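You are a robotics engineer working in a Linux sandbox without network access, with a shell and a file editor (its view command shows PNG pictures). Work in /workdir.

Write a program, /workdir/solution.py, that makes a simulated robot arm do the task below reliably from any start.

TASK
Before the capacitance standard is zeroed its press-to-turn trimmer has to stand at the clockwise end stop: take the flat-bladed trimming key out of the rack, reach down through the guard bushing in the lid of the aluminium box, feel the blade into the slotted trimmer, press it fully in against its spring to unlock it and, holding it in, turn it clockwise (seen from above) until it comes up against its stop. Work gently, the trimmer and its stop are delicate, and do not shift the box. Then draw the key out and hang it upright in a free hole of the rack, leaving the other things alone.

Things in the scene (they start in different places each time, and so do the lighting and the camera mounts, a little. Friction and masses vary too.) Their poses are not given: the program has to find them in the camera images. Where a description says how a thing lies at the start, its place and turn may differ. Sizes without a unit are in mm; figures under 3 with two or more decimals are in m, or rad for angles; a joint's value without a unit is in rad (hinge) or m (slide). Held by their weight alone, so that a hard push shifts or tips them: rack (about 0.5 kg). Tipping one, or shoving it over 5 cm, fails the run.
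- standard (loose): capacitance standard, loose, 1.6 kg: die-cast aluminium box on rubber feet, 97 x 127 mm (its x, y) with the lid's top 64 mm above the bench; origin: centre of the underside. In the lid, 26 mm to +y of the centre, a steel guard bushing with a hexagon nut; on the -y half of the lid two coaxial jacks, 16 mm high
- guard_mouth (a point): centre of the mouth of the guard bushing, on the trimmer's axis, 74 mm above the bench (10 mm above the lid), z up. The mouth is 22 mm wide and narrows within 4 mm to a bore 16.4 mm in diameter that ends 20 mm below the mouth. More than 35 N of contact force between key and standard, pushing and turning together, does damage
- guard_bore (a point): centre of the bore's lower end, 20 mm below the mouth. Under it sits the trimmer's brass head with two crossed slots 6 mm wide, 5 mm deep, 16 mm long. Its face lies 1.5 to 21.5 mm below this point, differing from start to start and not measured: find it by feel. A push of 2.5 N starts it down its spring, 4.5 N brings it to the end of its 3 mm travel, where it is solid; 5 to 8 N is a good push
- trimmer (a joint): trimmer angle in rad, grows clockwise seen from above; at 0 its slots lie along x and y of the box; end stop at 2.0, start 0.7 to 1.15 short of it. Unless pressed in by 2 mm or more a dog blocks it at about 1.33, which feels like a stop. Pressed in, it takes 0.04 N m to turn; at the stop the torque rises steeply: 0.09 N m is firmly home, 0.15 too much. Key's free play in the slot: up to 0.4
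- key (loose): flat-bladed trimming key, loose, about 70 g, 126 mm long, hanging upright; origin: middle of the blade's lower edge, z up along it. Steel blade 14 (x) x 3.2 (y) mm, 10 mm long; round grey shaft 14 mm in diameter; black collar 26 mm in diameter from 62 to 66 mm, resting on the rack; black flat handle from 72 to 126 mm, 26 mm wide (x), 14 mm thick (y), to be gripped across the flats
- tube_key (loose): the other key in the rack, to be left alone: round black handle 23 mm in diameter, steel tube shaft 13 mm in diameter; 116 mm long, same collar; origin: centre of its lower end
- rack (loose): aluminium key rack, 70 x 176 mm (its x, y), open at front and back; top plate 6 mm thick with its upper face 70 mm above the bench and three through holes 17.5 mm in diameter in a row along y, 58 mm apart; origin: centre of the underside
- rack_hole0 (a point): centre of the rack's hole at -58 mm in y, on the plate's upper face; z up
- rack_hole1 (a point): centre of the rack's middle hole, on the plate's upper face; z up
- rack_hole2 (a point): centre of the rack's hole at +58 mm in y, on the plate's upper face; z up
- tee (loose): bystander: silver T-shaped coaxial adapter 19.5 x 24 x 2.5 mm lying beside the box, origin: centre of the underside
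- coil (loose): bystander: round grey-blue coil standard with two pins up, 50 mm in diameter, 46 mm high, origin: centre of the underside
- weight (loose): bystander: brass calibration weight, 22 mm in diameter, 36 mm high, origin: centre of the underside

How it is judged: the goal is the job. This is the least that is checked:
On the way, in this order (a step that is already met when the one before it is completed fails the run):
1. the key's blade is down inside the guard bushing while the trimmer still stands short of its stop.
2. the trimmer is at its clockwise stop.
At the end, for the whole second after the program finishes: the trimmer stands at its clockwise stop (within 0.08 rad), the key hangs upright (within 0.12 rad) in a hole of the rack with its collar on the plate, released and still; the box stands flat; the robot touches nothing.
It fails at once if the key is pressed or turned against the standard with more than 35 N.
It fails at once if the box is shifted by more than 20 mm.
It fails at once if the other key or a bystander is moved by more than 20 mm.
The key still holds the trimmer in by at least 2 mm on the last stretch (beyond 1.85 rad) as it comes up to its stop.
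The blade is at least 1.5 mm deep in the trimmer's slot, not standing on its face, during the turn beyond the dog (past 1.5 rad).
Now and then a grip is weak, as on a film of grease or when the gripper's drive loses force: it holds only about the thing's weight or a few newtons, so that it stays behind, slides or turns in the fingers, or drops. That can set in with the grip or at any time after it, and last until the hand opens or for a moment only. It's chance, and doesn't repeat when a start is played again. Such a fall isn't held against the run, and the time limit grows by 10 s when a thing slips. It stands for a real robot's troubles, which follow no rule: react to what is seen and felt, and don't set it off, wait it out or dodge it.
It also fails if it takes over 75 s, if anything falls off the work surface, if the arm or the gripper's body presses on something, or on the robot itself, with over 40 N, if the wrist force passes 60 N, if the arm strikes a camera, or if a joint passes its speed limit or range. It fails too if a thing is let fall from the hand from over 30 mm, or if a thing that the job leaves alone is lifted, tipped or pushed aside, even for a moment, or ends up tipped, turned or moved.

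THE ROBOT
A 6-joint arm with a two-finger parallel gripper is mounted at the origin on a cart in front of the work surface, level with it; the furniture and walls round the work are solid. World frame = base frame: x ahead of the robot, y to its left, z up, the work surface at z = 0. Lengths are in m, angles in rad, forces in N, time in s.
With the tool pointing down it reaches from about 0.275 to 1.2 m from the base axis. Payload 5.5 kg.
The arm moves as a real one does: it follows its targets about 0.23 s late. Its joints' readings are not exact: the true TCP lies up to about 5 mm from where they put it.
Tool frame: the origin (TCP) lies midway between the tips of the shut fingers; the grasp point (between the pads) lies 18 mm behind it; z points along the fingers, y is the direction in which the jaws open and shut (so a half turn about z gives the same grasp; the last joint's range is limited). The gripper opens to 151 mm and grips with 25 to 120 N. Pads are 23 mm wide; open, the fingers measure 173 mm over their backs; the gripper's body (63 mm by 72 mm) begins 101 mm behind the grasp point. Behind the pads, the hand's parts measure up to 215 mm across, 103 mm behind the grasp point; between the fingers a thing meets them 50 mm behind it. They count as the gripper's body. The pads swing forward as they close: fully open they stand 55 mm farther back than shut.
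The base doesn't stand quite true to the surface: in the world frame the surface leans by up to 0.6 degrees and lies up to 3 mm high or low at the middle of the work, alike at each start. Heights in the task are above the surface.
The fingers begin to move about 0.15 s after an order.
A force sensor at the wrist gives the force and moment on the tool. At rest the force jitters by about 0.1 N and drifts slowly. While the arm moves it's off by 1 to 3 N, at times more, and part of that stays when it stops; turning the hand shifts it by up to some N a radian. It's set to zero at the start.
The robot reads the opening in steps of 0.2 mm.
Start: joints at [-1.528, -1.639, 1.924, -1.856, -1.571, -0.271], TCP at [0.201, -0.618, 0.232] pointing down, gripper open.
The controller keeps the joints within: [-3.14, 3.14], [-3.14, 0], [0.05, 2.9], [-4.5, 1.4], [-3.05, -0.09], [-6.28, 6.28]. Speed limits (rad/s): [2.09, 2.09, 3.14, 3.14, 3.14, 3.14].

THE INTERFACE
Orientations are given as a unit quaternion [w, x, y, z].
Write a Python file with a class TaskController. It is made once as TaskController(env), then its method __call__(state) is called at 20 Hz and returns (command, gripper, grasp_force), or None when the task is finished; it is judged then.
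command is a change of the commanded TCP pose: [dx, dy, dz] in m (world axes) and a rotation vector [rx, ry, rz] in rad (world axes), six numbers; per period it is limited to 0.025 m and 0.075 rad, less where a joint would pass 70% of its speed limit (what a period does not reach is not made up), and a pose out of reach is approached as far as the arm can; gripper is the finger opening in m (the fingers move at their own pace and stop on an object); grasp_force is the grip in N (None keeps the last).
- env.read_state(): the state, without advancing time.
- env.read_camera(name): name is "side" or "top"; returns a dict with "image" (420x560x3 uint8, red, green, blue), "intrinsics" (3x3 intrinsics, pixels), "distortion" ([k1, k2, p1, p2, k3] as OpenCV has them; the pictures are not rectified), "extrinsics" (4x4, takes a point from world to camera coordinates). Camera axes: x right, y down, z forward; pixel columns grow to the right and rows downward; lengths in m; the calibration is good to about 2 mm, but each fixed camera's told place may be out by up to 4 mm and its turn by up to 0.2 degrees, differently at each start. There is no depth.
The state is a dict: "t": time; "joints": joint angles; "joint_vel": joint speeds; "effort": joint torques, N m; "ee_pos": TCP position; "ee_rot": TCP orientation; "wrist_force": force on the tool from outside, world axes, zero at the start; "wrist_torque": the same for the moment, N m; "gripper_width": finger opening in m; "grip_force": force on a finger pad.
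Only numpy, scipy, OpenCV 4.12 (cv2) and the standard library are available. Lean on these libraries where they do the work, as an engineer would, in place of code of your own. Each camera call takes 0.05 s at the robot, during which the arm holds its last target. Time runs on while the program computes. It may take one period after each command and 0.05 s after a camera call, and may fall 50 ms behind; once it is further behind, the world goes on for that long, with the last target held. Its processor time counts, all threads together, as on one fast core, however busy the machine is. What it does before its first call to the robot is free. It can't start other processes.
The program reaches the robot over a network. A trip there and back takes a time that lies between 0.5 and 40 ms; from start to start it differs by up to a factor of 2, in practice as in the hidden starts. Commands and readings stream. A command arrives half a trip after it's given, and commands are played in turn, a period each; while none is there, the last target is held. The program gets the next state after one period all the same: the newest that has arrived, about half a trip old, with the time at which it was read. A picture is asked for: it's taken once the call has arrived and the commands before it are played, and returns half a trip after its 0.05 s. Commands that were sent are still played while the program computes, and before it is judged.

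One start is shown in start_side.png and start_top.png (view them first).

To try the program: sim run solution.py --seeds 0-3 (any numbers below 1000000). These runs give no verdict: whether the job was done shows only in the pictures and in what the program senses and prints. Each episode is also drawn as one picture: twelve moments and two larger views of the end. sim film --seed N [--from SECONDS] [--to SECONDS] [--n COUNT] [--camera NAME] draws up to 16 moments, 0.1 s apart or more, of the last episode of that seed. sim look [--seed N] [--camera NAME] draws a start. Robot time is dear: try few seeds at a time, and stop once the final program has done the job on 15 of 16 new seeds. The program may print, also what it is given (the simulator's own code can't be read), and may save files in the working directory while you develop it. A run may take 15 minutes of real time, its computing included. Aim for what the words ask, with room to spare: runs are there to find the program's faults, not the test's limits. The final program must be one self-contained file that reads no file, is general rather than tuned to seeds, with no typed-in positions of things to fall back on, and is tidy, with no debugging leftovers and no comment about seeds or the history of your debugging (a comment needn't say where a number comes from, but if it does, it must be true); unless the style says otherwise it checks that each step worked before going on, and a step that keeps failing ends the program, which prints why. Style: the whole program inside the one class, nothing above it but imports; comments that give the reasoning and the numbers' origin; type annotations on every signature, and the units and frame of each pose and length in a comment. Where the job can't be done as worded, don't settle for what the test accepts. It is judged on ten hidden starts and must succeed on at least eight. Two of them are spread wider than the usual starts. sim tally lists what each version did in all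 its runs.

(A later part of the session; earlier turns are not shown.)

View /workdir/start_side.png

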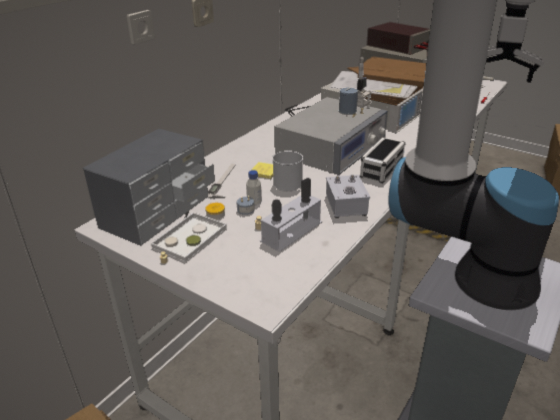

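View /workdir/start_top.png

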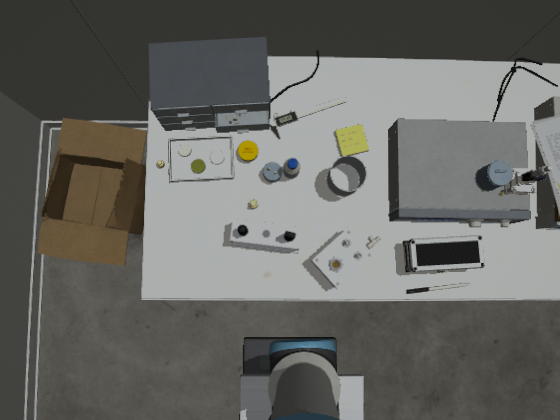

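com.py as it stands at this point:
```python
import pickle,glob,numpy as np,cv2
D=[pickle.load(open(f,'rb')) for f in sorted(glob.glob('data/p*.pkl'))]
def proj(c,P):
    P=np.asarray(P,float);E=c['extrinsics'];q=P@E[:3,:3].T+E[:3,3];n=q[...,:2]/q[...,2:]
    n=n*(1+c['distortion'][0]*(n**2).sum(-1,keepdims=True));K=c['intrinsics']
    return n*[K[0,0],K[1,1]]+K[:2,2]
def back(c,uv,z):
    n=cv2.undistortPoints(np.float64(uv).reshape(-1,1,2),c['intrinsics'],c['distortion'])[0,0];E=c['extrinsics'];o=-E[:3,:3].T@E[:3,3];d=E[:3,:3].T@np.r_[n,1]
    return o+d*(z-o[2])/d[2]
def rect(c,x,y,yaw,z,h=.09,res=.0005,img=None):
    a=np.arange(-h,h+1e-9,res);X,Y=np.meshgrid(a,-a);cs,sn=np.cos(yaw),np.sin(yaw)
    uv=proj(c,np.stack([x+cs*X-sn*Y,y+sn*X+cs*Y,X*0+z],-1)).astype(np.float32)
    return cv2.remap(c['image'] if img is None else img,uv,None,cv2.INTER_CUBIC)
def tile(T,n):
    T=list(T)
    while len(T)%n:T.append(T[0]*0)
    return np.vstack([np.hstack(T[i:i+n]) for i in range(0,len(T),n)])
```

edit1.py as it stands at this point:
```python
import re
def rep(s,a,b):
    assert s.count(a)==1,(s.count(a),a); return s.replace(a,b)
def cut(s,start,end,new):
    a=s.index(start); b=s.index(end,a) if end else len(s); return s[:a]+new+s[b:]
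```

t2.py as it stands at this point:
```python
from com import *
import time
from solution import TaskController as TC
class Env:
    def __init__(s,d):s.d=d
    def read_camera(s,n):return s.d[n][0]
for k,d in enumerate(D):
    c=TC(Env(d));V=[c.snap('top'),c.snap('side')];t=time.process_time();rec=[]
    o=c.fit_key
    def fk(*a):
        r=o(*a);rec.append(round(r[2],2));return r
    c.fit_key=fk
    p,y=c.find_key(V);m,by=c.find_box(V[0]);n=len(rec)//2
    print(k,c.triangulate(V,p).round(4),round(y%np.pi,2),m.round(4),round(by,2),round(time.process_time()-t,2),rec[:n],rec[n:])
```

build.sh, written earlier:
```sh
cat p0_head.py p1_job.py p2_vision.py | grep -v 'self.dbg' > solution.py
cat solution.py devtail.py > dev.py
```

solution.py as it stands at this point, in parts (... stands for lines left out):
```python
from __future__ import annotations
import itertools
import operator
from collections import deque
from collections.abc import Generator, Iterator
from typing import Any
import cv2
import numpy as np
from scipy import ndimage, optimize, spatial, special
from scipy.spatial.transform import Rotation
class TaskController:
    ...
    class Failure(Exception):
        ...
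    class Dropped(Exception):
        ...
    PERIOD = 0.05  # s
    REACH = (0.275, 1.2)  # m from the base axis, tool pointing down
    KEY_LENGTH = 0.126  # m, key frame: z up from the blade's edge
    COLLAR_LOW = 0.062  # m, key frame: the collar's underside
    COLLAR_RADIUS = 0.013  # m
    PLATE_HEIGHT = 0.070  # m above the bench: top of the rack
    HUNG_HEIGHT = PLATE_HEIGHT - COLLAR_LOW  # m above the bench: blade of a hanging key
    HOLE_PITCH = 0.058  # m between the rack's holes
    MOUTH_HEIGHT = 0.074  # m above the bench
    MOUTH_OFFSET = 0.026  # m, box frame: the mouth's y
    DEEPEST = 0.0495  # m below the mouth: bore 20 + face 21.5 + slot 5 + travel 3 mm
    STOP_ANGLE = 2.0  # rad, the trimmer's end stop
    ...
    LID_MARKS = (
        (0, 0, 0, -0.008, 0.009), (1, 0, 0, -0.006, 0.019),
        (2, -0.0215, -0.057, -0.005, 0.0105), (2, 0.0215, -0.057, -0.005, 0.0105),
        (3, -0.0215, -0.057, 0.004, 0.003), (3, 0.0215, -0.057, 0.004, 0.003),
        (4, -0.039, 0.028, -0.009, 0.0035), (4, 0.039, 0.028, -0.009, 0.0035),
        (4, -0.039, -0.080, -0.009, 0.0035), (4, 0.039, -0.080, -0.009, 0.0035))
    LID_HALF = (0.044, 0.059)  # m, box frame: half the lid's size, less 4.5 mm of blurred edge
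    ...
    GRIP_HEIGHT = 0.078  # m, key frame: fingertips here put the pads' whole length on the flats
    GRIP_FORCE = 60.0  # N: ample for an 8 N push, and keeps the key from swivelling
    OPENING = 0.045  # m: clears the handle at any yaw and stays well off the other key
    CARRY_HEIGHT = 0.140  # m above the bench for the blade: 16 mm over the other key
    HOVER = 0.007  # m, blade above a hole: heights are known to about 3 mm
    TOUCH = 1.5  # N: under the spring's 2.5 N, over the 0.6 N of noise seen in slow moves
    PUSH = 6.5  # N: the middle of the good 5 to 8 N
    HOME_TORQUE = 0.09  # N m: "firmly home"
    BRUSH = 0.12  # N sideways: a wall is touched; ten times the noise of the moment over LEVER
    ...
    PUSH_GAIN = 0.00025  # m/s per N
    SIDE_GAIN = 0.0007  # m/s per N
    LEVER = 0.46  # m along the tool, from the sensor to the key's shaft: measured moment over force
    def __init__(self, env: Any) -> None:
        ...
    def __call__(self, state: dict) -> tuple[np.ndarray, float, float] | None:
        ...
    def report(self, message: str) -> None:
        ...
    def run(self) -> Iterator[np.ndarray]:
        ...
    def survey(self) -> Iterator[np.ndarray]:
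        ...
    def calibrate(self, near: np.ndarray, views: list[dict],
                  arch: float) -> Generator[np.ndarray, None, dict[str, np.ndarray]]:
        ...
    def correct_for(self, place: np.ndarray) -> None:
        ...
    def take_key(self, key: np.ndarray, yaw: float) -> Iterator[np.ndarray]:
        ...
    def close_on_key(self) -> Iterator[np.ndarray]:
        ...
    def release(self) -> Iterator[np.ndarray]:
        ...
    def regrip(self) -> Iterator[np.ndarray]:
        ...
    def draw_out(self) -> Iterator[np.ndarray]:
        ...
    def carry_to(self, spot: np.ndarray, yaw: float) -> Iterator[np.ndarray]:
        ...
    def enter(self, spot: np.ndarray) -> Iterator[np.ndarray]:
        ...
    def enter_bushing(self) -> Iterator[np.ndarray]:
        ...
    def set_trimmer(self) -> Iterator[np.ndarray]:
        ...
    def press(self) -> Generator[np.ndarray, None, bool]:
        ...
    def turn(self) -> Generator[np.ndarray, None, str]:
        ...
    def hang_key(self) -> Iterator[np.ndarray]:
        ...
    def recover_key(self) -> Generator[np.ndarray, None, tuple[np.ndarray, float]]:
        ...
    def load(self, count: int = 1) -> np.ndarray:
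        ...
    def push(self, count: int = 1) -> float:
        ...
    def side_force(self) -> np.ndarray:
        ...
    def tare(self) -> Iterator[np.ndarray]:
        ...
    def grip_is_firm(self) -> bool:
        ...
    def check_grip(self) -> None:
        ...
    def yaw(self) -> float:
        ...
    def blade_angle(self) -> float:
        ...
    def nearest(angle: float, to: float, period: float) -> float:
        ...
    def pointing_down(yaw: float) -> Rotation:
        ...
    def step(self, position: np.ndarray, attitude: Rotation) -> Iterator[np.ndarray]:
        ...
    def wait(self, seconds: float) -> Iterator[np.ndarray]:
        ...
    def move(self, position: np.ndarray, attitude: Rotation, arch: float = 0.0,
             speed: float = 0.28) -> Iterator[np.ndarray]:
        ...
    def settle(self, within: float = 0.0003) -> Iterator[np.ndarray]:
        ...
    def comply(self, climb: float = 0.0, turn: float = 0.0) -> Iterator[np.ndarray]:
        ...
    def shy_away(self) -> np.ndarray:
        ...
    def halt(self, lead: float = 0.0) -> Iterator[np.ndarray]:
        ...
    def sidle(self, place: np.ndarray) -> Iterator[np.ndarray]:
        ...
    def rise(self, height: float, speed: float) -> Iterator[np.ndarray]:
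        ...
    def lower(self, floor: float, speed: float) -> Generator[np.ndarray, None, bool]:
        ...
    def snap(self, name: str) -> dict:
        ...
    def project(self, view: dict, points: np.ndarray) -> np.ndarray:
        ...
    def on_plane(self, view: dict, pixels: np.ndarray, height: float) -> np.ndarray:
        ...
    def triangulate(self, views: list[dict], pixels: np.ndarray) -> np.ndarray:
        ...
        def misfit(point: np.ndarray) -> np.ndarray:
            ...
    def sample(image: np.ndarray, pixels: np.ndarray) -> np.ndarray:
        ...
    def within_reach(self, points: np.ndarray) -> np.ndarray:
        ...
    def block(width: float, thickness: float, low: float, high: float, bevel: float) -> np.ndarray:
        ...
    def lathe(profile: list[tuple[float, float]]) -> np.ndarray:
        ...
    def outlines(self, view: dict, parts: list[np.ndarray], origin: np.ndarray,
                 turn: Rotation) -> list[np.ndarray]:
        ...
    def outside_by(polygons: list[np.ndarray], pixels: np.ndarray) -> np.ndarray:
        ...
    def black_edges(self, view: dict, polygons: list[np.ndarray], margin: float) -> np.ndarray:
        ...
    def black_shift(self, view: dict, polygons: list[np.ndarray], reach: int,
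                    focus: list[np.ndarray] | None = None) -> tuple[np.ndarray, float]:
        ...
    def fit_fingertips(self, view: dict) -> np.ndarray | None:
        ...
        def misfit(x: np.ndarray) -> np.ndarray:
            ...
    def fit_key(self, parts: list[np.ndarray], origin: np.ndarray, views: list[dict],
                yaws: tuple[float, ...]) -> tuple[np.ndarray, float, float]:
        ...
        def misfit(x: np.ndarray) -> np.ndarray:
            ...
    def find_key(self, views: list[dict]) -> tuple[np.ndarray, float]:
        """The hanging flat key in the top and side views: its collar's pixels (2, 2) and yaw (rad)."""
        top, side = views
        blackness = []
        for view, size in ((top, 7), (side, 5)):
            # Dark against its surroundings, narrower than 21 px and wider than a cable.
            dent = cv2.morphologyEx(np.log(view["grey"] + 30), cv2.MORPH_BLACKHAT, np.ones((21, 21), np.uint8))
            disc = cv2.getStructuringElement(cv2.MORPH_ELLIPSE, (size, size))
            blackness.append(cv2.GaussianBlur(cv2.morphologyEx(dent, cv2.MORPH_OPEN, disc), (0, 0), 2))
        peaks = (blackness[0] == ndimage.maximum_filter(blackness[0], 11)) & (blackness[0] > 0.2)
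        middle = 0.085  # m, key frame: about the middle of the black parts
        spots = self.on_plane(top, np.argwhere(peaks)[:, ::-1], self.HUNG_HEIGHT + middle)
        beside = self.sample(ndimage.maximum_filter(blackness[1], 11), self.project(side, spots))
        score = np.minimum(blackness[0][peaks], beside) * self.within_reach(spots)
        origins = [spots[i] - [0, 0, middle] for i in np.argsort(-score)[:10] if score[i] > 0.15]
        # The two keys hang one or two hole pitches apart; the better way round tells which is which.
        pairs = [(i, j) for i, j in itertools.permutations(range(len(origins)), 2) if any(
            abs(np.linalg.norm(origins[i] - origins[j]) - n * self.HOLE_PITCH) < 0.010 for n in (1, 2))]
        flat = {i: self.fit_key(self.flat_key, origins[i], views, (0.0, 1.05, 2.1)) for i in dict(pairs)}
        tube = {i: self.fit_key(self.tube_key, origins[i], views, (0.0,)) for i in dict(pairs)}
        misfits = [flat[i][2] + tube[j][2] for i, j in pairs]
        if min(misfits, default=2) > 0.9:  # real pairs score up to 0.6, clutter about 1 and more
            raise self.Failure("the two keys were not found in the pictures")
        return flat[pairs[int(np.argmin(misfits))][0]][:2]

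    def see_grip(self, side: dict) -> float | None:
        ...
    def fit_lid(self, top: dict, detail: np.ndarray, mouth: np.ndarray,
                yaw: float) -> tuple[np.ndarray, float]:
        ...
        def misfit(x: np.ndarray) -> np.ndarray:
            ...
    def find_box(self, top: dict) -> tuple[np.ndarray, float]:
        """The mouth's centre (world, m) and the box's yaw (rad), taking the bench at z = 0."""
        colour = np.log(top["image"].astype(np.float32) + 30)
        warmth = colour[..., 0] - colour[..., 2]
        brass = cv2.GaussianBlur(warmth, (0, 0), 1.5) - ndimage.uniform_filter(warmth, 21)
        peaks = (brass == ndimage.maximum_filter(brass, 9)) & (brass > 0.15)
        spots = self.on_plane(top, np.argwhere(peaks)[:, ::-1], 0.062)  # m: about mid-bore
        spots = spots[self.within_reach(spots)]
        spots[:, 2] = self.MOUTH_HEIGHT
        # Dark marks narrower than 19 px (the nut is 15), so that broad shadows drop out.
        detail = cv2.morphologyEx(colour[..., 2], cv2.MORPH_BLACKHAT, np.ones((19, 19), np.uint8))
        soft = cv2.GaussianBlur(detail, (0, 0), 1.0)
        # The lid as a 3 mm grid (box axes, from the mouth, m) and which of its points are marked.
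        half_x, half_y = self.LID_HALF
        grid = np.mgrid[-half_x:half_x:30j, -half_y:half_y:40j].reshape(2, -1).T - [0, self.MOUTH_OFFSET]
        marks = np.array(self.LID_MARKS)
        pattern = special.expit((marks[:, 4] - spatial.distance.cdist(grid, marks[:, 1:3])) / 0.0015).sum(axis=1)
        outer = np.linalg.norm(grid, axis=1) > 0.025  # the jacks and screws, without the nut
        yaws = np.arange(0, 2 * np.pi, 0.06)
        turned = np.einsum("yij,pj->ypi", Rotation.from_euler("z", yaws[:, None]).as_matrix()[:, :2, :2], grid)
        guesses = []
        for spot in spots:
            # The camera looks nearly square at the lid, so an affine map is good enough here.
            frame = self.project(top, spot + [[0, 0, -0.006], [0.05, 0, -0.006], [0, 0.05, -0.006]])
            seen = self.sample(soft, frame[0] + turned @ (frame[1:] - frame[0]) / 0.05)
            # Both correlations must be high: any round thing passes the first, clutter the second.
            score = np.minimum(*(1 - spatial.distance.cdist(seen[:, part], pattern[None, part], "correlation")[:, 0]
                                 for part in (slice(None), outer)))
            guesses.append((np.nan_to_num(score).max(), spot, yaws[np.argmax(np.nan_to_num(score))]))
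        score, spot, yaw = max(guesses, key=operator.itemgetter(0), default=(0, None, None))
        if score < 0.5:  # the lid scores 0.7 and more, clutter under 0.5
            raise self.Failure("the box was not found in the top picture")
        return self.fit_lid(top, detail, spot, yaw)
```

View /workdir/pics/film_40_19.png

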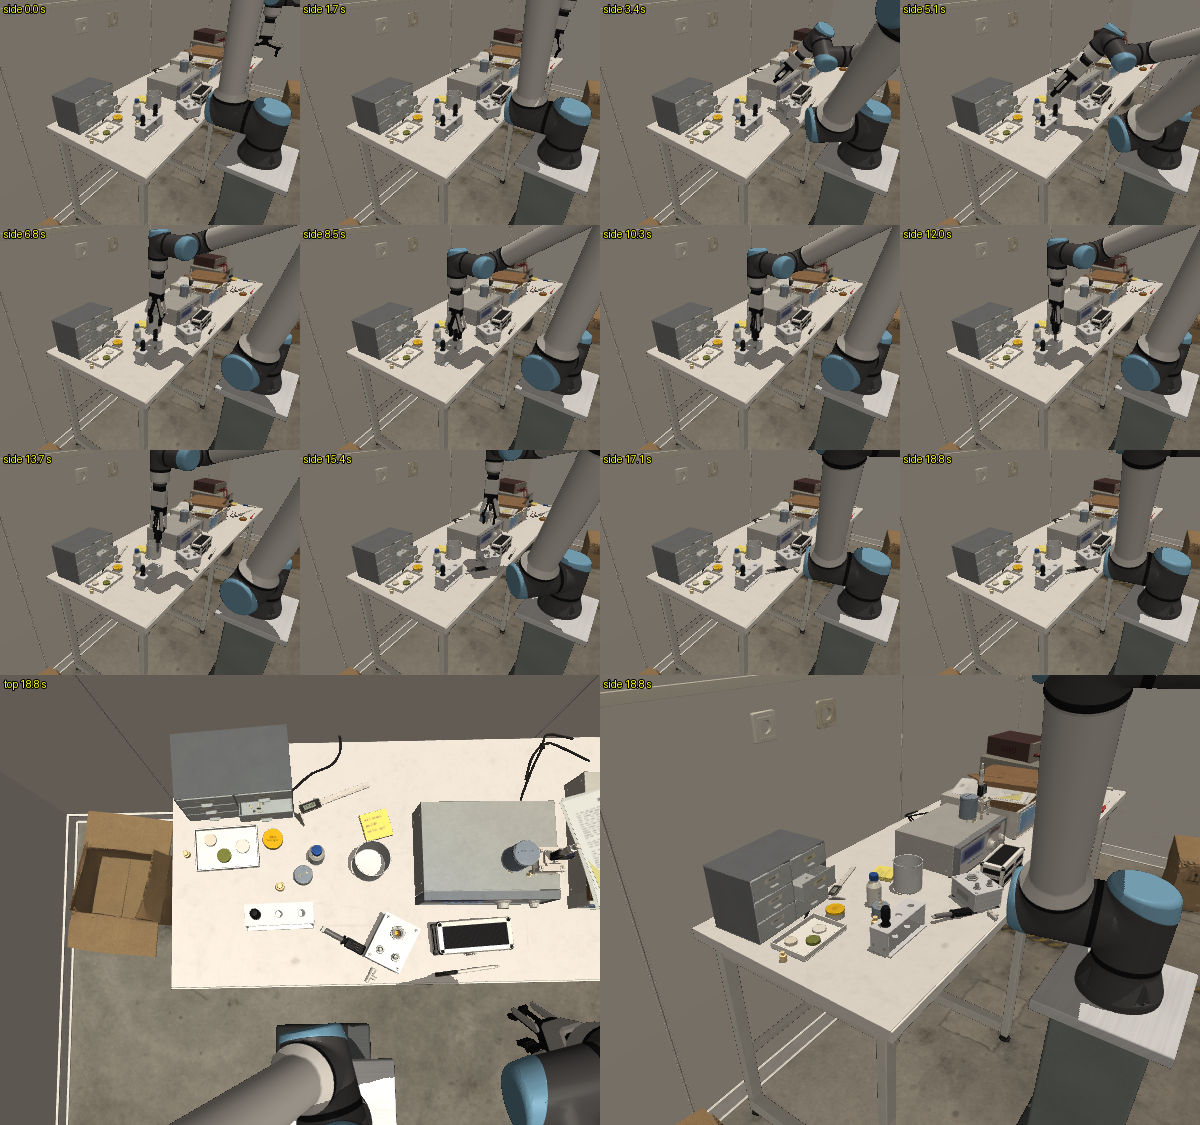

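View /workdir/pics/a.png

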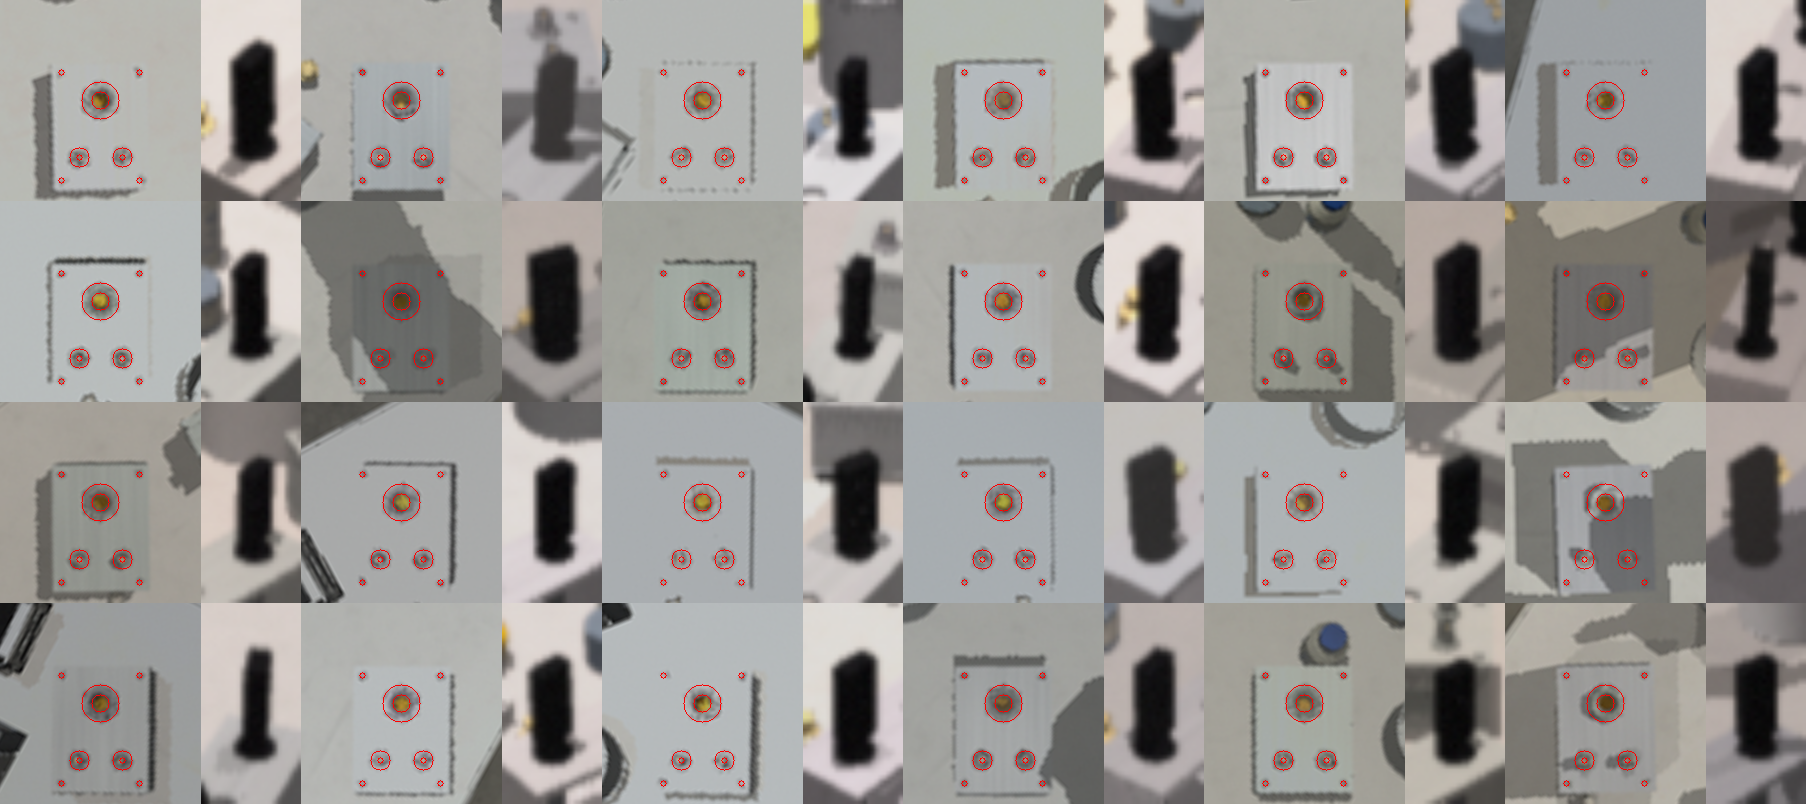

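```bash
cd /workdir; cat > t5.py <<'E'
from com import *
src=open('solution.py').read().replace("        score, spot, yaw = max(guesses","        self.sc=sorted([g[0] for g in guesses])[::-1][:2]; b=max(guesses,key=lambda g:g[0])[1]; self.br=ndimage.maximum_filter(brass,7)[tuple(self.project(top,b).round().astype(int)[::-1])]\n        score, spot, yaw = max(guesses")
ns={};exec(src,ns);TC=ns['TaskController']
class Env:
    def __init__(s,d):s.d=d
    def read_camera(s,n):return s.d[n][0]
o=[]
for k,d in enumerate(D):
    c=TC(Env(d));m,y=c.find_box(c.snap('top'));o.append((round(c.sc[0],2),round(c.sc[1],2),round(float(c.br),2),k,*(m[:2]*1e3).round(1),round(y,3)))
print(np.array2string(np.array(sorted(o))[:10],suppress_small=True));print(np.max(o,0)[:2],np.min(o,0)[2])
E
python3 t5.py
```

```text
[[   0.55     0.39     0.65    33.     525.2    -82.1      4.716]
 [   0.71     0.46     0.54    11.     521.3   -125.4      4.712]
 [   0.74     0.45     0.54    26.     576.1     14.5      5.118]
 [   0.78     0.32     0.63    27.     554.7     -4.7      5.874]
 [   0.83     0.45     0.56    39.     468.5    -14.1      0.613]
 [   0.84     0.46     0.65    21.     437.3     -9.1      0.264]
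 [   0.85     0.4      0.61     2.     520.8     19.4      5.752]
 [   0.86     0.38     0.56    23.     477.1    -85.7      3.908]
 [   0.86     0.41     0.75     5.     426.4    -10.1      2.295]
 [   0.86     0.42     0.59    36.     513.3   -114.3      2.736]]
[0.95 0.47] 0.38
```

```bash
cd /workdir; cat > t6.py <<'E'
from com import *
base=open('solution.py').read().replace("        score, spot, yaw = max(guesses","        self.sc=sorted([g[0] for g in guesses]+[0,0])[::-1][:2];self.n=len(guesses); b=max(guesses,key=lambda g:g[0])[1]; self.br=ndimage.maximum_filter(brass,7)[tuple(self.project(top,b).round().astype(int)[::-1])]\n        score, spot, yaw = max(guesses").replace("score < 0.5:","score < 0:")
class Env:
    def __init__(s,d):s.d=d
    def read_camera(s,n):return s.d[n][0]
th=lambda s:s.replace("brass = cv2.GaussianBlur(warmth, (0, 0), 1.5) - ndimage.uniform_filter(warmth, 21)","brass = cv2.morphologyEx(cv2.GaussianBlur(warmth, (0, 0), 1.5), cv2.MORPH_TOPHAT, np.ones((11, 11), np.uint8))")
sq=lambda s:s.replace("soft = cv2.GaussianBlur(detail, (0, 0), 1.0)","soft = cv2.GaussianBlur(np.sqrt(detail), (0, 0), 1.0)")
k=lambda n:lambda s:s.replace("soft = cv2.GaussianBlur(detail, (0, 0), 1.0)","soft = cv2.GaussianBlur(cv2.morphologyEx(colour[..., 2], cv2.MORPH_BLACKHAT, np.ones((%d, %d), np.uint8)), (0, 0), 1.0)"%(n,n))
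ref=None
for name,src in dict(base=base,th=th(base),thsq=sq(th(base)),k11=k(11)(th(base)),k9=k(9)(th(base)),k13=k(13)(th(base))).items():
    ns={};exec(src,ns);TC=ns['TaskController'];o=[]
    for d in D:
        c=TC(Env(d));m,y=c.find_box(c.snap('top'));o.append((*c.sc,c.br,c.n,m[0],m[1],y))
    o=np.array(o);ref=o if ref is None else ref
    print(name,np.sort(o[:,0])[:4].round(2),np.sort(o[:,1])[-3:].round(2),o[:,2].min().round(2),o[:,3].mean(),np.abs(o-ref)[:,4:6].max().round(4))
E
python3 t6.py
```

```text
base [0.55 0.71 0.74 0.78] [0.46 0.46 0.47] 0.38 20.2 0.0
th [0.55 0.71 0.74 0.78] [0.45 0.45 0.47] 0.4 13.7 0.0
thsq [0.5  0.71 0.74 0.78] [0.45 0.49 0.55] 0.4 13.7 0.0
k11 [0.65 0.72 0.75 0.76] [0.52 0.53 0.53] 0.4 13.7 0.0
k9 [0.67 0.71 0.75 0.75] [0.52 0.52 0.53] 0.4 13.7 0.0
k13 [0.61 0.71 0.75 0.77] [0.52 0.52 0.52] 0.4 13.7 0.0
```

```bash
cd /workdir; python3 - <<'E'
s=open('t6.py').read()
s=s.replace("dict(base=base,th=th(base),thsq=sq(th(base)),k11=k(11)(th(base)),k9=k(9)(th(base)),k13=k(13)(th(base)))","{f'k{n} b{b}':k(n)(th(base)).replace('brass > 0.15','brass > %f'%b) for n in(9,11,19) for b in (.15,.25)}")
s=s.replace("o[:,2].min().round(2)","'margin',np.sort(o[:,0]-o[:,1])[:3].round(2),o[:,2].min().round(2)")
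open('t6.py','w').write(s)
E
python3 t6.py
```

```text
k9 b0.15 [0.67 0.71 0.75 0.75] [0.52 0.52 0.53] margin [0.25 0.29 0.3 ] 0.4 13.7 0.0
k9 b0.25 [0.67 0.71 0.75 0.75] [0.48 0.51 0.52] margin [0.25 0.3  0.31] 0.4 9.075 0.0
k11 b0.15 [0.65 0.72 0.75 0.76] [0.52 0.53 0.53] margin [0.22 0.24 0.26] 0.4 13.7 0.0
k11 b0.25 [0.65 0.72 0.75 0.76] [0.51 0.52 0.52] margin [0.23 0.26 0.31] 0.4 9.075 0.0
k19 b0.15 [0.55 0.71 0.74 0.78] [0.45 0.45 0.47] margin [0.12 0.26 0.32] 0.4 13.7 0.0
k19 b0.25 [0.55 0.71 0.74 0.78] [0.44 0.45 0.45] margin [0.12 0.26 0.37] 0.4 9.075 0.0
```

```bash
cd /workdir; python3 - <<'E'
from edit1 import *
s=open('p2_vision.py').read()
s=cut(s,"        warmth = colour[..., 0]","        spots = self.on_plane(top, np.argwhere(peaks)[:, ::-1], 0.062)",'''        # Candidates: warm-coloured spots narrower than 11 px (the bore is 7).
        warmth = cv2.GaussianBlur(colour[..., 0] - colour[..., 2], (0, 0), 1.5)
        brass = cv2.morphologyEx(warmth, cv2.MORPH_TOPHAT, np.ones((11, 11), np.uint8))
        peaks = (brass == ndimage.maximum_filter(brass, 9)) & (brass > 0.2)
''')
s=cut(s,"        # Dark marks narrower than 19","        # The lid as a 3 mm",'''        # Dark marks in the blue channel, without broad shadows: up to a jack's 9 px for the
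        # search, and up to 19 px, which takes in the whole nut, for the final fit.
        fine, detail = (cv2.morphologyEx(colour[..., 2], cv2.MORPH_BLACKHAT, np.ones((size, size), np.uint8))
                        for size in (9, 19))
        soft = cv2.GaussianBlur(fine, (0, 0), 1.0)
''')
s=rep(s,"if score < 0.5:  # the lid scores 0.7 and more, clutter under 0.5","if score < 0.55:  # the lid scores 0.65 and more, even part shadowed; clutter less than this")
s=rep(s,"# real pairs score up to 0.6, clutter about 1 and more","# real pairs score up to 0.7, clutter 0.9 and more")
open('p2_vision.py','w').write(s)
E
sh build.sh; python3 t2.py | cut -c1-70 | md5sum; python3 t5.py | head -3; sed -n '235,322p;558,900p' solution.py; awk 'length>120{print FILENAME":"FNR": "length}' solution.py
```

```text
194d84cdef6a01568fd0f8e5b8cd9e1f  -
[[   0.67     0.37     0.69    33.     525.2    -82.1      4.716]
 [   0.71     0.45     0.58    11.     521.3   -125.4      4.712]
 [   0.75     0.38     0.68    27.     554.7     -4.7      5.874]
            if self.grip_is_firm():
                self.grip = self.GRIP_HEIGHT
                return
            self.report("the grip is weak: gripping again")
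            yield from self.release()
        raise self.Failure("the fingers do not build up their grip")

    def release(self) -> Iterator[np.ndarray]:
        self.opening = self.OPENING
        yield from self.wait(0.5)  # 0.15 s until the fingers start, 0.25 s on their way
        if self.state["gripper_width"] < 0.030:
            yield from self.wait(1.0)
            if self.state["gripper_width"] < 0.030:
                raise self.Failure("the fingers do not open")

    def regrip(self) -> Iterator[np.ndarray]:
        """Let go of the key, which must be resting in its holder, and take it afresh."""
        self.report("the key slips: gripping it again")
        yield from self.wait(0.3)
        self.check_grip()
        height = self.state["ee_pos"][2] - self.grip + self.GRIP_HEIGHT  # TCP, world, m
        yield from self.release()
        yield from self.move(np.r_[self.target[:2], height], self.attitude, speed=0.07)
        yield from self.settle()
        yield from self.close_on_key()
        self.check_grip()

    def draw_out(self) -> Iterator[np.ndarray]:
        """Lift the key to carrying height, making sure that it follows while still in its holder."""
        for _ in range(3):
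            self.check_grip()
            start, grip = self.target[2], self.grip  # TCP z, world; key frame; m
            yield from self.rise(start + 0.004, 0.010)  # off the trimmer's spring first
            yield from self.rise(start + 0.018, 0.030)
            yield from self.wait(0.35)
            self.check_grip()
            if self.grip_is_firm() and self.grip == grip and abs(grip - self.GRIP_HEIGHT) < 0.008:
                break
            if (yield from self.lower(start + 0.001, 0.008)):
                yield from self.halt()
            yield from self.regrip()
        else:
            raise self.Failure("the key does not come up with the fingers")
        yield from self.rise(self.mouth[2] + self.grip, 0.050)  # the blade is out of either holder
        yield from self.move(np.r_[self.target[:2], self.bench + self.CARRY_HEIGHT + self.grip], self.attitude)
        yield from self.settle(0.002)

    def carry_to(self, spot: np.ndarray, yaw: float) -> Iterator[np.ndarray]:
        """Bring the blade to hover over a hole (its top centre: world, m) at a yaw (rad)."""
        self.check_grip()
        attitude, height = self.pointing_down(yaw), self.bench + self.CARRY_HEIGHT + self.grip  # TCP z, world, m
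        yield from self.move(np.r_[self.target[:2], height], self.attitude)  # higher, if the key has slid down
        yield from self.move(np.r_[spot[:2], height], attitude)
        yield from self.settle(0.002)
        self.check_grip()  # a key that had slid down would strike the rim
        yield from self.move(spot + [0, 0, self.HOVER + self.grip], attitude, speed=0.10)
        yield from self.tare()

    def enter(self, spot: np.ndarray) -> Iterator[np.ndarray]:
        """Feel the hovering key 18 mm into a hole (top centre: world, m), its shaft's edge too.

        Where it comes to stand on a rim or a ledge, lift it off and try round about.
        """
        # Strides (along the blade, across it). Along is the way the key can shift between the pads.
        pattern = np.array([(1, 0), (-1, 0), (0, 1), (0, -1), (2, 0), (-2, 0),
                            (1, 1), (-1, -1), (1, -1), (-1, 1), (3, 0), (-3, 0)])
        first, tries = np.full(3, np.inf), 0  # where the TCP was first stopped at this depth; world, m
        # At 8 mm/s the arm's delay lets the force on a rim grow to about 10 N.
        for _ in range(20):
            if not (yield from self.lower(spot[2] + self.grip - 0.018, 0.008)):
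                return
            yield from self.halt()
            yield from self.wait(0.1)
            if np.linalg.norm(self.side_force()) > max(self.BRUSH, 0.45 * self.push()):
                continue  # only the funnel, met so sharply that the push showed first
            if self.target[2] < first[2] - 0.003:
                first, tries = self.target.copy(), 0
            if tries == len(pattern):
                break
            self.report("the key stands on an edge: trying beside it")
            yield from self.move(self.target + [0, 0, 0.0015], self.attitude)
            yield from self.wait(0.2)
            self.check_grip()
            # With the blade in, only the shaft's edge can have caught, and only across the blade.
            blade_in = first[2] - self.grip < spot[2] - 0.006
            offset = 0.0015 * pattern[tries, ::-1] if blade_in else 0.0025 * pattern[tries]  # m, tool x and y
            yield from self.sidle((first + self.attitude.apply([*offset, 0]))[:2])
            tries += 1

    def comply(self, climb: float = 0.0, turn: float = 0.0) -> Iterator[np.ndarray]:
        """One period of climbing (m, world z) and turning (rad, yaw), giving way to side force."""
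        force = self.side_force()
        size = np.linalg.norm(force)
        speed = np.clip(self.SIDE_GAIN * (size - self.BRUSH), 0, 0.003)  # m/s
        give = force / max(size, 1e-9) * speed * self.PERIOD
        yield from self.step(self.target + [*give, climb], Rotation.from_euler("z", turn) * self.attitude)

    def shy_away(self) -> np.ndarray:
        """One period's sidestep (world x and y, m) away from a wall that is being brushed, if any.

        At a steady 2.5 mm/s the arm's delay carries the key 0.7 mm clear of the wall. Merely
        giving way would leave it on the wall, where its shaft's edge catches on the next ledge.
        """
        force = self.side_force()
        size = np.linalg.norm(force)
        return force / size * 0.0025 * self.PERIOD if size > self.BRUSH else np.zeros(2)

    def halt(self, lead: float = 0.0) -> Iterator[np.ndarray]:
        """Cancel the descent that the arm has not yet caught up with, all but a lead (m)."""
        height = max(self.target[2], self.state["ee_pos"][2] - lead)  # world, m
        yield from self.step(np.r_[self.target[:2], height], self.attitude)

    def sidle(self, place: np.ndarray) -> Iterator[np.ndarray]:
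        """Shift the TCP sideways to a place (world x and y, m) at 4 mm/s, stopping at a wall."""
        way = place - self.target[:2]
        count = int(np.linalg.norm(way) / (0.004 * self.PERIOD)) + 1
        for _ in range(count):
            if self.shy_away() @ way < 0:
                yield from self.step(np.r_[self.state["ee_pos"][:2], self.target[2]], self.attitude)
                break
            yield from self.step(self.target + [*way / count, 0], self.attitude)

    def rise(self, height: float, speed: float) -> Iterator[np.ndarray]:
        """Raise the TCP to a height (world, m) at a speed (m/s), giving way sideways."""
        while self.target[2] < height:
            yield from self.comply(climb=speed * self.PERIOD)

    def lower(self, floor: float, speed: float) -> Generator[np.ndarray, None, bool]:
        """Lower the key, keeping off walls, until the TCP is at a height (world, m); speed in m/s.

        Returns True as soon as it stands on something. Level ground pushes back sideways with
        under 0.3 of the push (measured); the funnel and the walls push mostly sideways.
        """
        held_up = 0  # periods
        while self.target[2] > floor:
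            if self.state["gripper_width"] < 0.008:
                raise self.Dropped
            push, sidestep = self.push(), self.shy_away()
            touch = self.TOUCH + 60 * max(speed - 0.008, 0)  # N: faster moves are noisier
            if push > touch and (np.linalg.norm(self.side_force()) < 0.45 * push or push > 6 or held_up > 30):
                return True
            if push < 0.5 and not sidestep.any():
                self.no_load[3:] += 0.05 * self.load()[3:]  # nothing is touched: follow the drift
            held_up = held_up + 1 if sidestep.any() else 0
            # Wait while stepping clear; after 1.5 s it is plain that there is no more room.
            climb = 0.0 if 0 < held_up <= 30 else -speed * self.PERIOD
            yield from self.step(self.target + [*sidestep, climb], self.attitude)
        return False

    # ------------------------------------------------------------------
    # Camera geometry
    # ------------------------------------------------------------------

    def snap(self, name: str) -> dict:
        """Take a picture; it carries its camera's name and a grey copy (float, 0..255)."""
        view = dict(self.env.read_camera(name), name=name)
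        view["grey"] = cv2.cvtColor(view["image"], cv2.COLOR_RGB2GRAY).astype(np.float32)
        return view

    def project(self, view: dict, points: np.ndarray) -> np.ndarray:
        """World points (..., 3) in m -> pixels (..., 2), with the fingertip correction."""
        pose = view["extrinsics"]
        pixels, _ = cv2.projectPoints(
            np.array(points, float).reshape(-1, 3), cv2.Rodrigues(pose[:3, :3])[0],
            pose[:3, 3], view["intrinsics"], view["distortion"])
        return pixels.reshape(*np.shape(points)[:-1], 2) + self.pixel_shift[view["name"]]

    def on_plane(self, view: dict, pixels: np.ndarray, height: float) -> np.ndarray:
        """Pixels (n, 2) -> world points (n, 3) in m where their rays meet z = height (m)."""
        ideal = cv2.undistortPoints(
            (np.array(pixels, float) - self.pixel_shift[view["name"]]).reshape(-1, 1, 2),
            view["intrinsics"], view["distortion"])[:, 0]
        pose = np.linalg.inv(view["extrinsics"])
        rays = np.c_[ideal, np.ones(len(ideal))] @ pose[:3, :3].T
        return pose[:3, 3] + rays * (height - pose[2, 3]) / rays[:, 2:]

    def triangulate(self, views: list[dict], pixels: np.ndarray) -> np.ndarray:
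        """The world point (m) that is seen at one pixel in each view."""
        def misfit(point: np.ndarray) -> np.ndarray:
            return np.concatenate([self.project(view, point) - pixel for view, pixel in zip(views, pixels)])

        return optimize.least_squares(misfit, self.on_plane(views[0], pixels[:1], self.PLATE_HEIGHT)[0]).x

    @staticmethod
    def sample(image: np.ndarray, pixels: np.ndarray) -> np.ndarray:
        """Bilinear values of a one-channel image at pixels (..., 2)."""
        return ndimage.map_coordinates(image, [pixels[..., 1], pixels[..., 0]], order=1, mode="nearest")

    def within_reach(self, points: np.ndarray) -> np.ndarray:
        """Which world points (n, 3), m, lie ahead of the robot and in its downward reach."""
        radius = np.hypot(points[:, 0], points[:, 1])
        return (points[:, 0] > 0) & (radius > self.REACH[0]) & (radius < self.REACH[1])

    # ------------------------------------------------------------------
    # Black things (keys, fingertips): convex parts fitted to their outlines
    # ------------------------------------------------------------------

    @staticmethod
    def block(width: float, thickness: float, low: float, high: float, bevel: float) -> np.ndarray:
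        """Corners (24, 3) of a bevelled block round its owner's z axis; all in m, owner's frame."""
        halves = np.array([width, thickness, high - low]) / 2 - bevel * (1 - np.eye(3))
        signs = np.array(list(itertools.product((-1, 1), repeat=3)))
        return (signs[:, None] * halves).reshape(-1, 3) + [0, 0, (low + high) / 2]

    @staticmethod
    def lathe(profile: list[tuple[float, float]]) -> np.ndarray:
        """Points (n, 3) of a round part from (radius, z) pairs; all in m, owner's frame."""
        angles = np.linspace(0, 2 * np.pi, 16, endpoint=False)
        return np.array([(r * np.cos(a), r * np.sin(a), z) for r, z in profile for a in angles])

    def outlines(self, view: dict, parts: list[np.ndarray], origin: np.ndarray,
                 turn: Rotation) -> list[np.ndarray]:
        """Pixel polygons of convex parts (m, own frame) placed at a world pose (origin in m)."""
        pixels = self.project(view, turn.apply(np.vstack(parts)) + origin)
        groups = np.split(pixels, np.cumsum([len(part) for part in parts])[:-1])
        return [group[cv2.convexHull(group.astype(np.float32), returnPoints=False)[:, 0]]
                for group in groups]

    @staticmethod
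    def outside_by(polygons: list[np.ndarray], pixels: np.ndarray) -> np.ndarray:
        """How far (px) pixels (n, 2) lie outside the union of convex polygons; < 0 inside."""
        distances = []
        for polygon in polygons:
            sides = np.roll(polygon, -1, axis=0) - polygon
            normals = sides[:, ::-1] * [1, -1] / (np.linalg.norm(sides, axis=1, keepdims=True) + 1e-12)
            distances.append((pixels @ normals.T - (polygon * normals).sum(axis=1)).max(axis=1))
        return np.min(distances, axis=0)

    def black_edges(self, view: dict, polygons: list[np.ndarray], margin: float) -> np.ndarray:
        """Sub-pixel points (n, 2) on edges of black, at most margin (px) outside the polygons.

        An edge lies halfway between the darkest and the brightest value near it,
        which holds for any exposure and background.
        """
        corners = np.vstack(polygons)
        x0, y0 = np.maximum(corners.min(axis=0) - margin - 3, 0).astype(int)
        x1, y1 = np.maximum(corners.max(axis=0) + margin + 4, 0).astype(int)
        grey = view["grey"][y0:y1, x0:x1]
        if min(grey.shape) < 5:
            return np.empty((0, 2))
        dark, bright = ndimage.minimum_filter(grey, 5), ndimage.maximum_filter(grey, 5)
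        black, light = np.percentile(grey, [2, 70])
        # Shadows' edges lack the black side, and highlights on the black lack the light one.
        usable = (dark < black + 0.22 * (light - black)) & (bright > black + 0.33 * (light - black))
        level = grey - (dark + bright) / 2
        points = []
        for dx, dy in ((1, 0), (0, 1)):
            here, there = level[:-1, :-1], level[dy:, dx:][:level.shape[0] - 1, :level.shape[1] - 1]
            rows, cols = np.nonzero((here * there < 0) & usable[:-1, :-1] & (np.abs(here - there) > 8))
            part = here[rows, cols] / (here[rows, cols] - there[rows, cols])
            points.append(np.c_[x0 + cols + dx * part, y0 + rows + dy * part])
        points = np.vstack(points)
        return points[self.outside_by(polygons, points) < margin]

    def black_shift(self, view: dict, polygons: list[np.ndarray], reach: int,
                    focus: list[np.ndarray] | None = None) -> tuple[np.ndarray, float]:
        """Whole-pixel shift, up to reach, that best lays the polygons on something black.

        Only the outline near the focus polygons counts, if they are given. Also returns
        the contrast across the outline there: the log of the brightness ratio.
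        """
        focus = focus or polygons
        corners = np.vstack(focus)
        low, high = corners.min(axis=0).astype(int) - 3, corners.max(axis=0).astype(int) + 5
        grid = np.mgrid[low[0]:high[0], low[1]:high[1]].reshape(2, -1).T
        grid = grid[self.outside_by(focus, grid) < 2.5]
        distance = self.outside_by(polygons, grid)
        inner, outer = grid[(distance < 0) & (distance > -2.5)], grid[distance > 0.5]
        shifts = np.mgrid[-reach:reach + 1, -reach:reach + 1].reshape(2, -1).T
        light = np.log(view["grey"] + 30)  # the 30 keeps shades of black from counting as edges
        contrast = (self.sample(light, outer + shifts[:, None]).mean(axis=1)
                    - self.sample(light, inner + shifts[:, None]).mean(axis=1))
        return shifts[np.argmax(contrast)].astype(float), float(contrast.max())

    def fit_fingertips(self, view: dict) -> np.ndarray | None:
        """How far (px) the shut fingertips appear from where the joints put them, if clearly seen."""
        pose = self.state["ee_pos"], Rotation.from_quat(self.state["ee_rot"], scalar_first=True)
        fingers, ends = self.outlines(view, self.fingers, *pose), self.outlines(view, self.finger_ends, *pose)
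        shift, contrast = self.black_shift(view, fingers, 8, ends)  # 8 px: 18 mm, more than all errors
        edges = self.black_edges(view, [ends[0] + shift], 2.0)

        def misfit(x: np.ndarray) -> np.ndarray:
            return self.outside_by(fingers, edges - x)

        if contrast < 0.3 or len(edges) < 20:
            return None
        fit = optimize.least_squares(misfit, shift, loss="cauchy", f_scale=0.5)
        return fit.x if np.mean(np.abs(fit.fun) < 0.6) > 0.6 else None

    def fit_key(self, parts: list[np.ndarray], origin: np.ndarray, views: list[dict],
                yaws: tuple[float, ...]) -> tuple[np.ndarray, float, float]:
        """Fit an upright key near an origin (world, m) in both views, starting from some yaws (rad).

        Returns the pixels (2, 2) of the centre of its collar's underside, its yaw (rad) and the
        misfit, from 0 (all edges on the outline) to 1. Each view may shift on its own.
        """
        envelope = [self.lathe([(0.015, self.COLLAR_LOW), (0.015, self.KEY_LENGTH)])]
        upright = Rotation.identity()
        shifts = np.array([self.black_shift(view, self.outlines(view, parts, origin, upright), reach)[0]
                           for view, reach in zip(views, (3, 8))])
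        edges = [self.black_edges(view, [self.outlines(view, envelope, origin, upright)[0] + shift], 2.0)
                 for view, shift in zip(views, shifts)]
        collar = np.array([self.project(view, origin + [0, 0, self.COLLAR_LOW]) for view in views])

        def misfit(x: np.ndarray) -> np.ndarray:
            """Distances in px for x = (yaw in rad, the top and the side view's shift in px)."""
            return np.concatenate([
                self.outside_by(self.outlines(view, parts, origin, Rotation.from_euler("z", x[0])), points - shift)
                for view, points, shift in zip(views, edges, x[1:].reshape(2, 2))])

        if min(map(len, edges)) < 10:
            return collar, 0.0, 1.0
        fit = min((optimize.least_squares(misfit, [yaw, *shifts.ravel()], loss="cauchy", f_scale=0.5,
                                          x_scale=[0.3, 1, 1, 1, 1], ftol=2e-3, max_nfev=15)
                   for yaw in yaws), key=operator.attrgetter("cost"))
        return collar + fit.x[1:].reshape(2, 2), float(fit.x[0]), float(np.mean(np.minimum(fit.fun ** 2, 1)))

    def find_key(self, views: list[dict]) -> tuple[np.ndarray, float]:
        """The hanging flat key in the top and side views: its collar's pixels (2, 2) and yaw (rad)."""
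        top, side = views
        blackness = []
        for view, size in ((top, 7), (side, 5)):
            # Dark against its surroundings, narrower than 21 px and wider than a cable.
            dent = cv2.morphologyEx(np.log(view["grey"] + 30), cv2.MORPH_BLACKHAT, np.ones((21, 21), np.uint8))
            disc = cv2.getStructuringElement(cv2.MORPH_ELLIPSE, (size, size))
            blackness.append(cv2.GaussianBlur(cv2.morphologyEx(dent, cv2.MORPH_OPEN, disc), (0, 0), 2))
        peaks = (blackness[0] == ndimage.maximum_filter(blackness[0], 11)) & (blackness[0] > 0.2)
        middle = 0.085  # m, key frame: about the middle of the black parts
        spots = self.on_plane(top, np.argwhere(peaks)[:, ::-1], self.HUNG_HEIGHT + middle)
        beside = self.sample(ndimage.maximum_filter(blackness[1], 11), self.project(side, spots))
        score = np.minimum(blackness[0][peaks], beside) * self.within_reach(spots)
        origins = [spots[i] - [0, 0, middle] for i in np.argsort(-score)[:10] if score[i] > 0.15]
        # The two keys hang one or two hole pitches apart; the better way round tells which is which.
        pairs = [(i, j) for i, j in itertools.permutations(range(len(origins)), 2) if any(
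            abs(np.linalg.norm(origins[i] - origins[j]) - n * self.HOLE_PITCH) < 0.010 for n in (1, 2))]
        flat = {i: self.fit_key(self.flat_key, origins[i], views, (0.0, 1.05, 2.1)) for i in dict(pairs)}
        tube = {i: self.fit_key(self.tube_key, origins[i], views, (0.0,)) for i in dict(pairs)}
        misfits = [flat[i][2] + tube[j][2] for i, j in pairs]
        if min(misfits, default=2) > 0.9:  # real pairs score up to 0.7, clutter 0.9 and more
            raise self.Failure("the two keys were not found in the pictures")
        return flat[pairs[int(np.argmin(misfits))][0]][:2]

    def see_grip(self, side: dict) -> float | None:
        """Where the fingertips are on the held key (m, key frame), or None if it does not show.

        Fingers, handle and collar make one black column. It ends where the steel shaft
        comes out from under the collar's rim, on the side that faces the camera.
        """
        tcp = self.state["ee_pos"]
        facing = (np.linalg.inv(side["extrinsics"])[:3, 3] - tcp) * [1, 1, 0]
        facing /= np.linalg.norm(facing)
        drops = np.arange(-0.010, 0.070, 0.0005)  # m below the TCP
        line = tcp + self.COLLAR_RADIUS * facing - np.outer(drops, [0, 0, 1])
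        profile = np.mean([self.sample(side["grey"], self.project(side, line + across * np.cross(facing, [0, 0, 1])))
                           for across in (-0.002, 0, 0.002)], axis=0)
        black = np.median(profile[drops < 0])
        # In haze the shaft is only 20 grey levels lighter than black; the noise is under 3.
        light = np.flatnonzero(ndimage.minimum_filter1d(profile, 12, origin=-6) > black + 10)  # for 6 mm on
        if not len(light) or drops[light[0]] < 0:
            return None
        step = profile[light[0]:light[0] + 10]
        end = light[0] + np.argmax(step >= (black + step[-1]) / 2)  # halfway up the blurred step
        return float(self.COLLAR_LOW + drops[end] + 0.001)  # on a key that had not slid it read 1 mm low

    # ------------------------------------------------------------------
    # The box: brass seen down the bushing, confirmed by the pattern on the lid
    # ------------------------------------------------------------------

    def fit_lid(self, top: dict, detail: np.ndarray, mouth: np.ndarray,
                yaw: float) -> tuple[np.ndarray, float]:
        """Refine the mouth (world, m) and the box's yaw (rad) on the marks of the lid.

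        The lid's own edges are not used: in flat light they don't show against the bench.
        """
        pixels = np.mgrid[-45:46, -45:46].reshape(2, -1).T + self.project(top, mouth).astype(int)
        lid = mouth[2] - 0.010  # m, world: the lid lies 10 mm below the mouth
        flat = Rotation.from_euler("z", -yaw).apply(self.on_plane(top, pixels, lid) - mouth)
        pixels = pixels[(np.abs(flat[:, 0]) < self.LID_HALF[0])
                        & (np.abs(flat[:, 1] + self.MOUTH_OFFSET) < self.LID_HALF[1])]
        shade = self.sample(detail, pixels)
        per_metre = np.linalg.norm(self.project(top, mouth + [0.001, 0, 0]) - self.project(top, mouth)) * 1000
        marks = np.array(self.LID_MARKS)
        kinds = np.eye(int(marks[:, 0].max()) + 1)[marks[:, 0].astype(int)]

        def misfit(x: np.ndarray) -> np.ndarray:
            """Shading left over for x = (dx, dy in mm, world; yaw in rad); each kind has its own shade."""
            places = Rotation.from_euler("z", x[2]).apply(marks[:, 1:4]) + mouth + [x[0] / 1000, x[1] / 1000, 0]
            distance = spatial.distance.cdist(pixels, self.project(top, places))
            discs = special.expit((marks[:, 4] * per_metre - distance) / 0.45)  # 0.45 px: picture blur
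            basis = np.c_[discs @ kinds, np.ones(len(pixels))]
            return shade - basis @ np.linalg.lstsq(basis, shade, rcond=None)[0]

        fit = optimize.least_squares(misfit, [0, 0, yaw], loss="soft_l1", f_scale=0.03,
                                     x_scale=[1, 1, 0.02], ftol=1e-4, max_nfev=15)
        return mouth + [fit.x[0] / 1000, fit.x[1] / 1000, 0], float(fit.x[2])

    def find_box(self, top: dict) -> tuple[np.ndarray, float]:
        """The mouth's centre (world, m) and the box's yaw (rad), taking the bench at z = 0."""
        colour = np.log(top["image"].astype(np.float32) + 30)
        # Candidates: warm-coloured spots narrower than 11 px (the bore is 7).
        warmth = cv2.GaussianBlur(colour[..., 0] - colour[..., 2], (0, 0), 1.5)
        brass = cv2.morphologyEx(warmth, cv2.MORPH_TOPHAT, np.ones((11, 11), np.uint8))
        peaks = (brass == ndimage.maximum_filter(brass, 9)) & (brass > 0.2)
        spots = self.on_plane(top, np.argwhere(peaks)[:, ::-1], 0.062)  # m: about mid-bore
        spots = spots[self.within_reach(spots)]
        spots[:, 2] = self.MOUTH_HEIGHT
        # Dark marks in the blue channel, without broad shadows: up to a jack's 9 px for the
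        # search, and up to 19 px, which takes in the whole nut, for the final fit.
        fine, detail = (cv2.morphologyEx(colour[..., 2], cv2.MORPH_BLACKHAT, np.ones((size, size), np.uint8))
                        for size in (9, 19))
        soft = cv2.GaussianBlur(fine, (0, 0), 1.0)
        # The lid as a 3 mm grid (box axes, from the mouth, m) and which of its points are marked.
        half_x, half_y = self.LID_HALF
        grid = np.mgrid[-half_x:half_x:30j, -half_y:half_y:40j].reshape(2, -1).T - [0, self.MOUTH_OFFSET]
        marks = np.array(self.LID_MARKS)
        pattern = special.expit((marks[:, 4] - spatial.distance.cdist(grid, marks[:, 1:3])) / 0.0015).sum(axis=1)
        outer = np.linalg.norm(grid, axis=1) > 0.025  # the jacks and screws, without the nut
        yaws = np.arange(0, 2 * np.pi, 0.06)
        turned = np.einsum("yij,pj->ypi", Rotation.from_euler("z", yaws[:, None]).as_matrix()[:, :2, :2], grid)
        guesses = []
        for spot in spots:
            # The camera looks nearly square at the lid, so an affine map is good enough here.
            frame = self.project(top, spot + [[0, 0, -0.006], [0.05, 0, -0.006], [0, 0.05, -0.006]])
            seen = self.sample(soft, frame[0] + turned @ (frame[1:] - frame[0]) / 0.05)
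            # Both correlations must be high: any round thing passes the first, clutter the second.
            score = np.minimum(*(1 - spatial.distance.cdist(seen[:, part], pattern[None, part], "correlation")[:, 0]
                                 for part in (slice(None), outer)))
            guesses.append((np.nan_to_num(score).max(), spot, yaws[np.argmax(np.nan_to_num(score))]))
        score, spot, yaw = max(guesses, key=operator.itemgetter(0), default=(0, None, None))
        if score < 0.55:  # the lid scores 0.65 and more, even part shadowed; clutter less than this
            raise self.Failure("the box was not found in the top picture")
```

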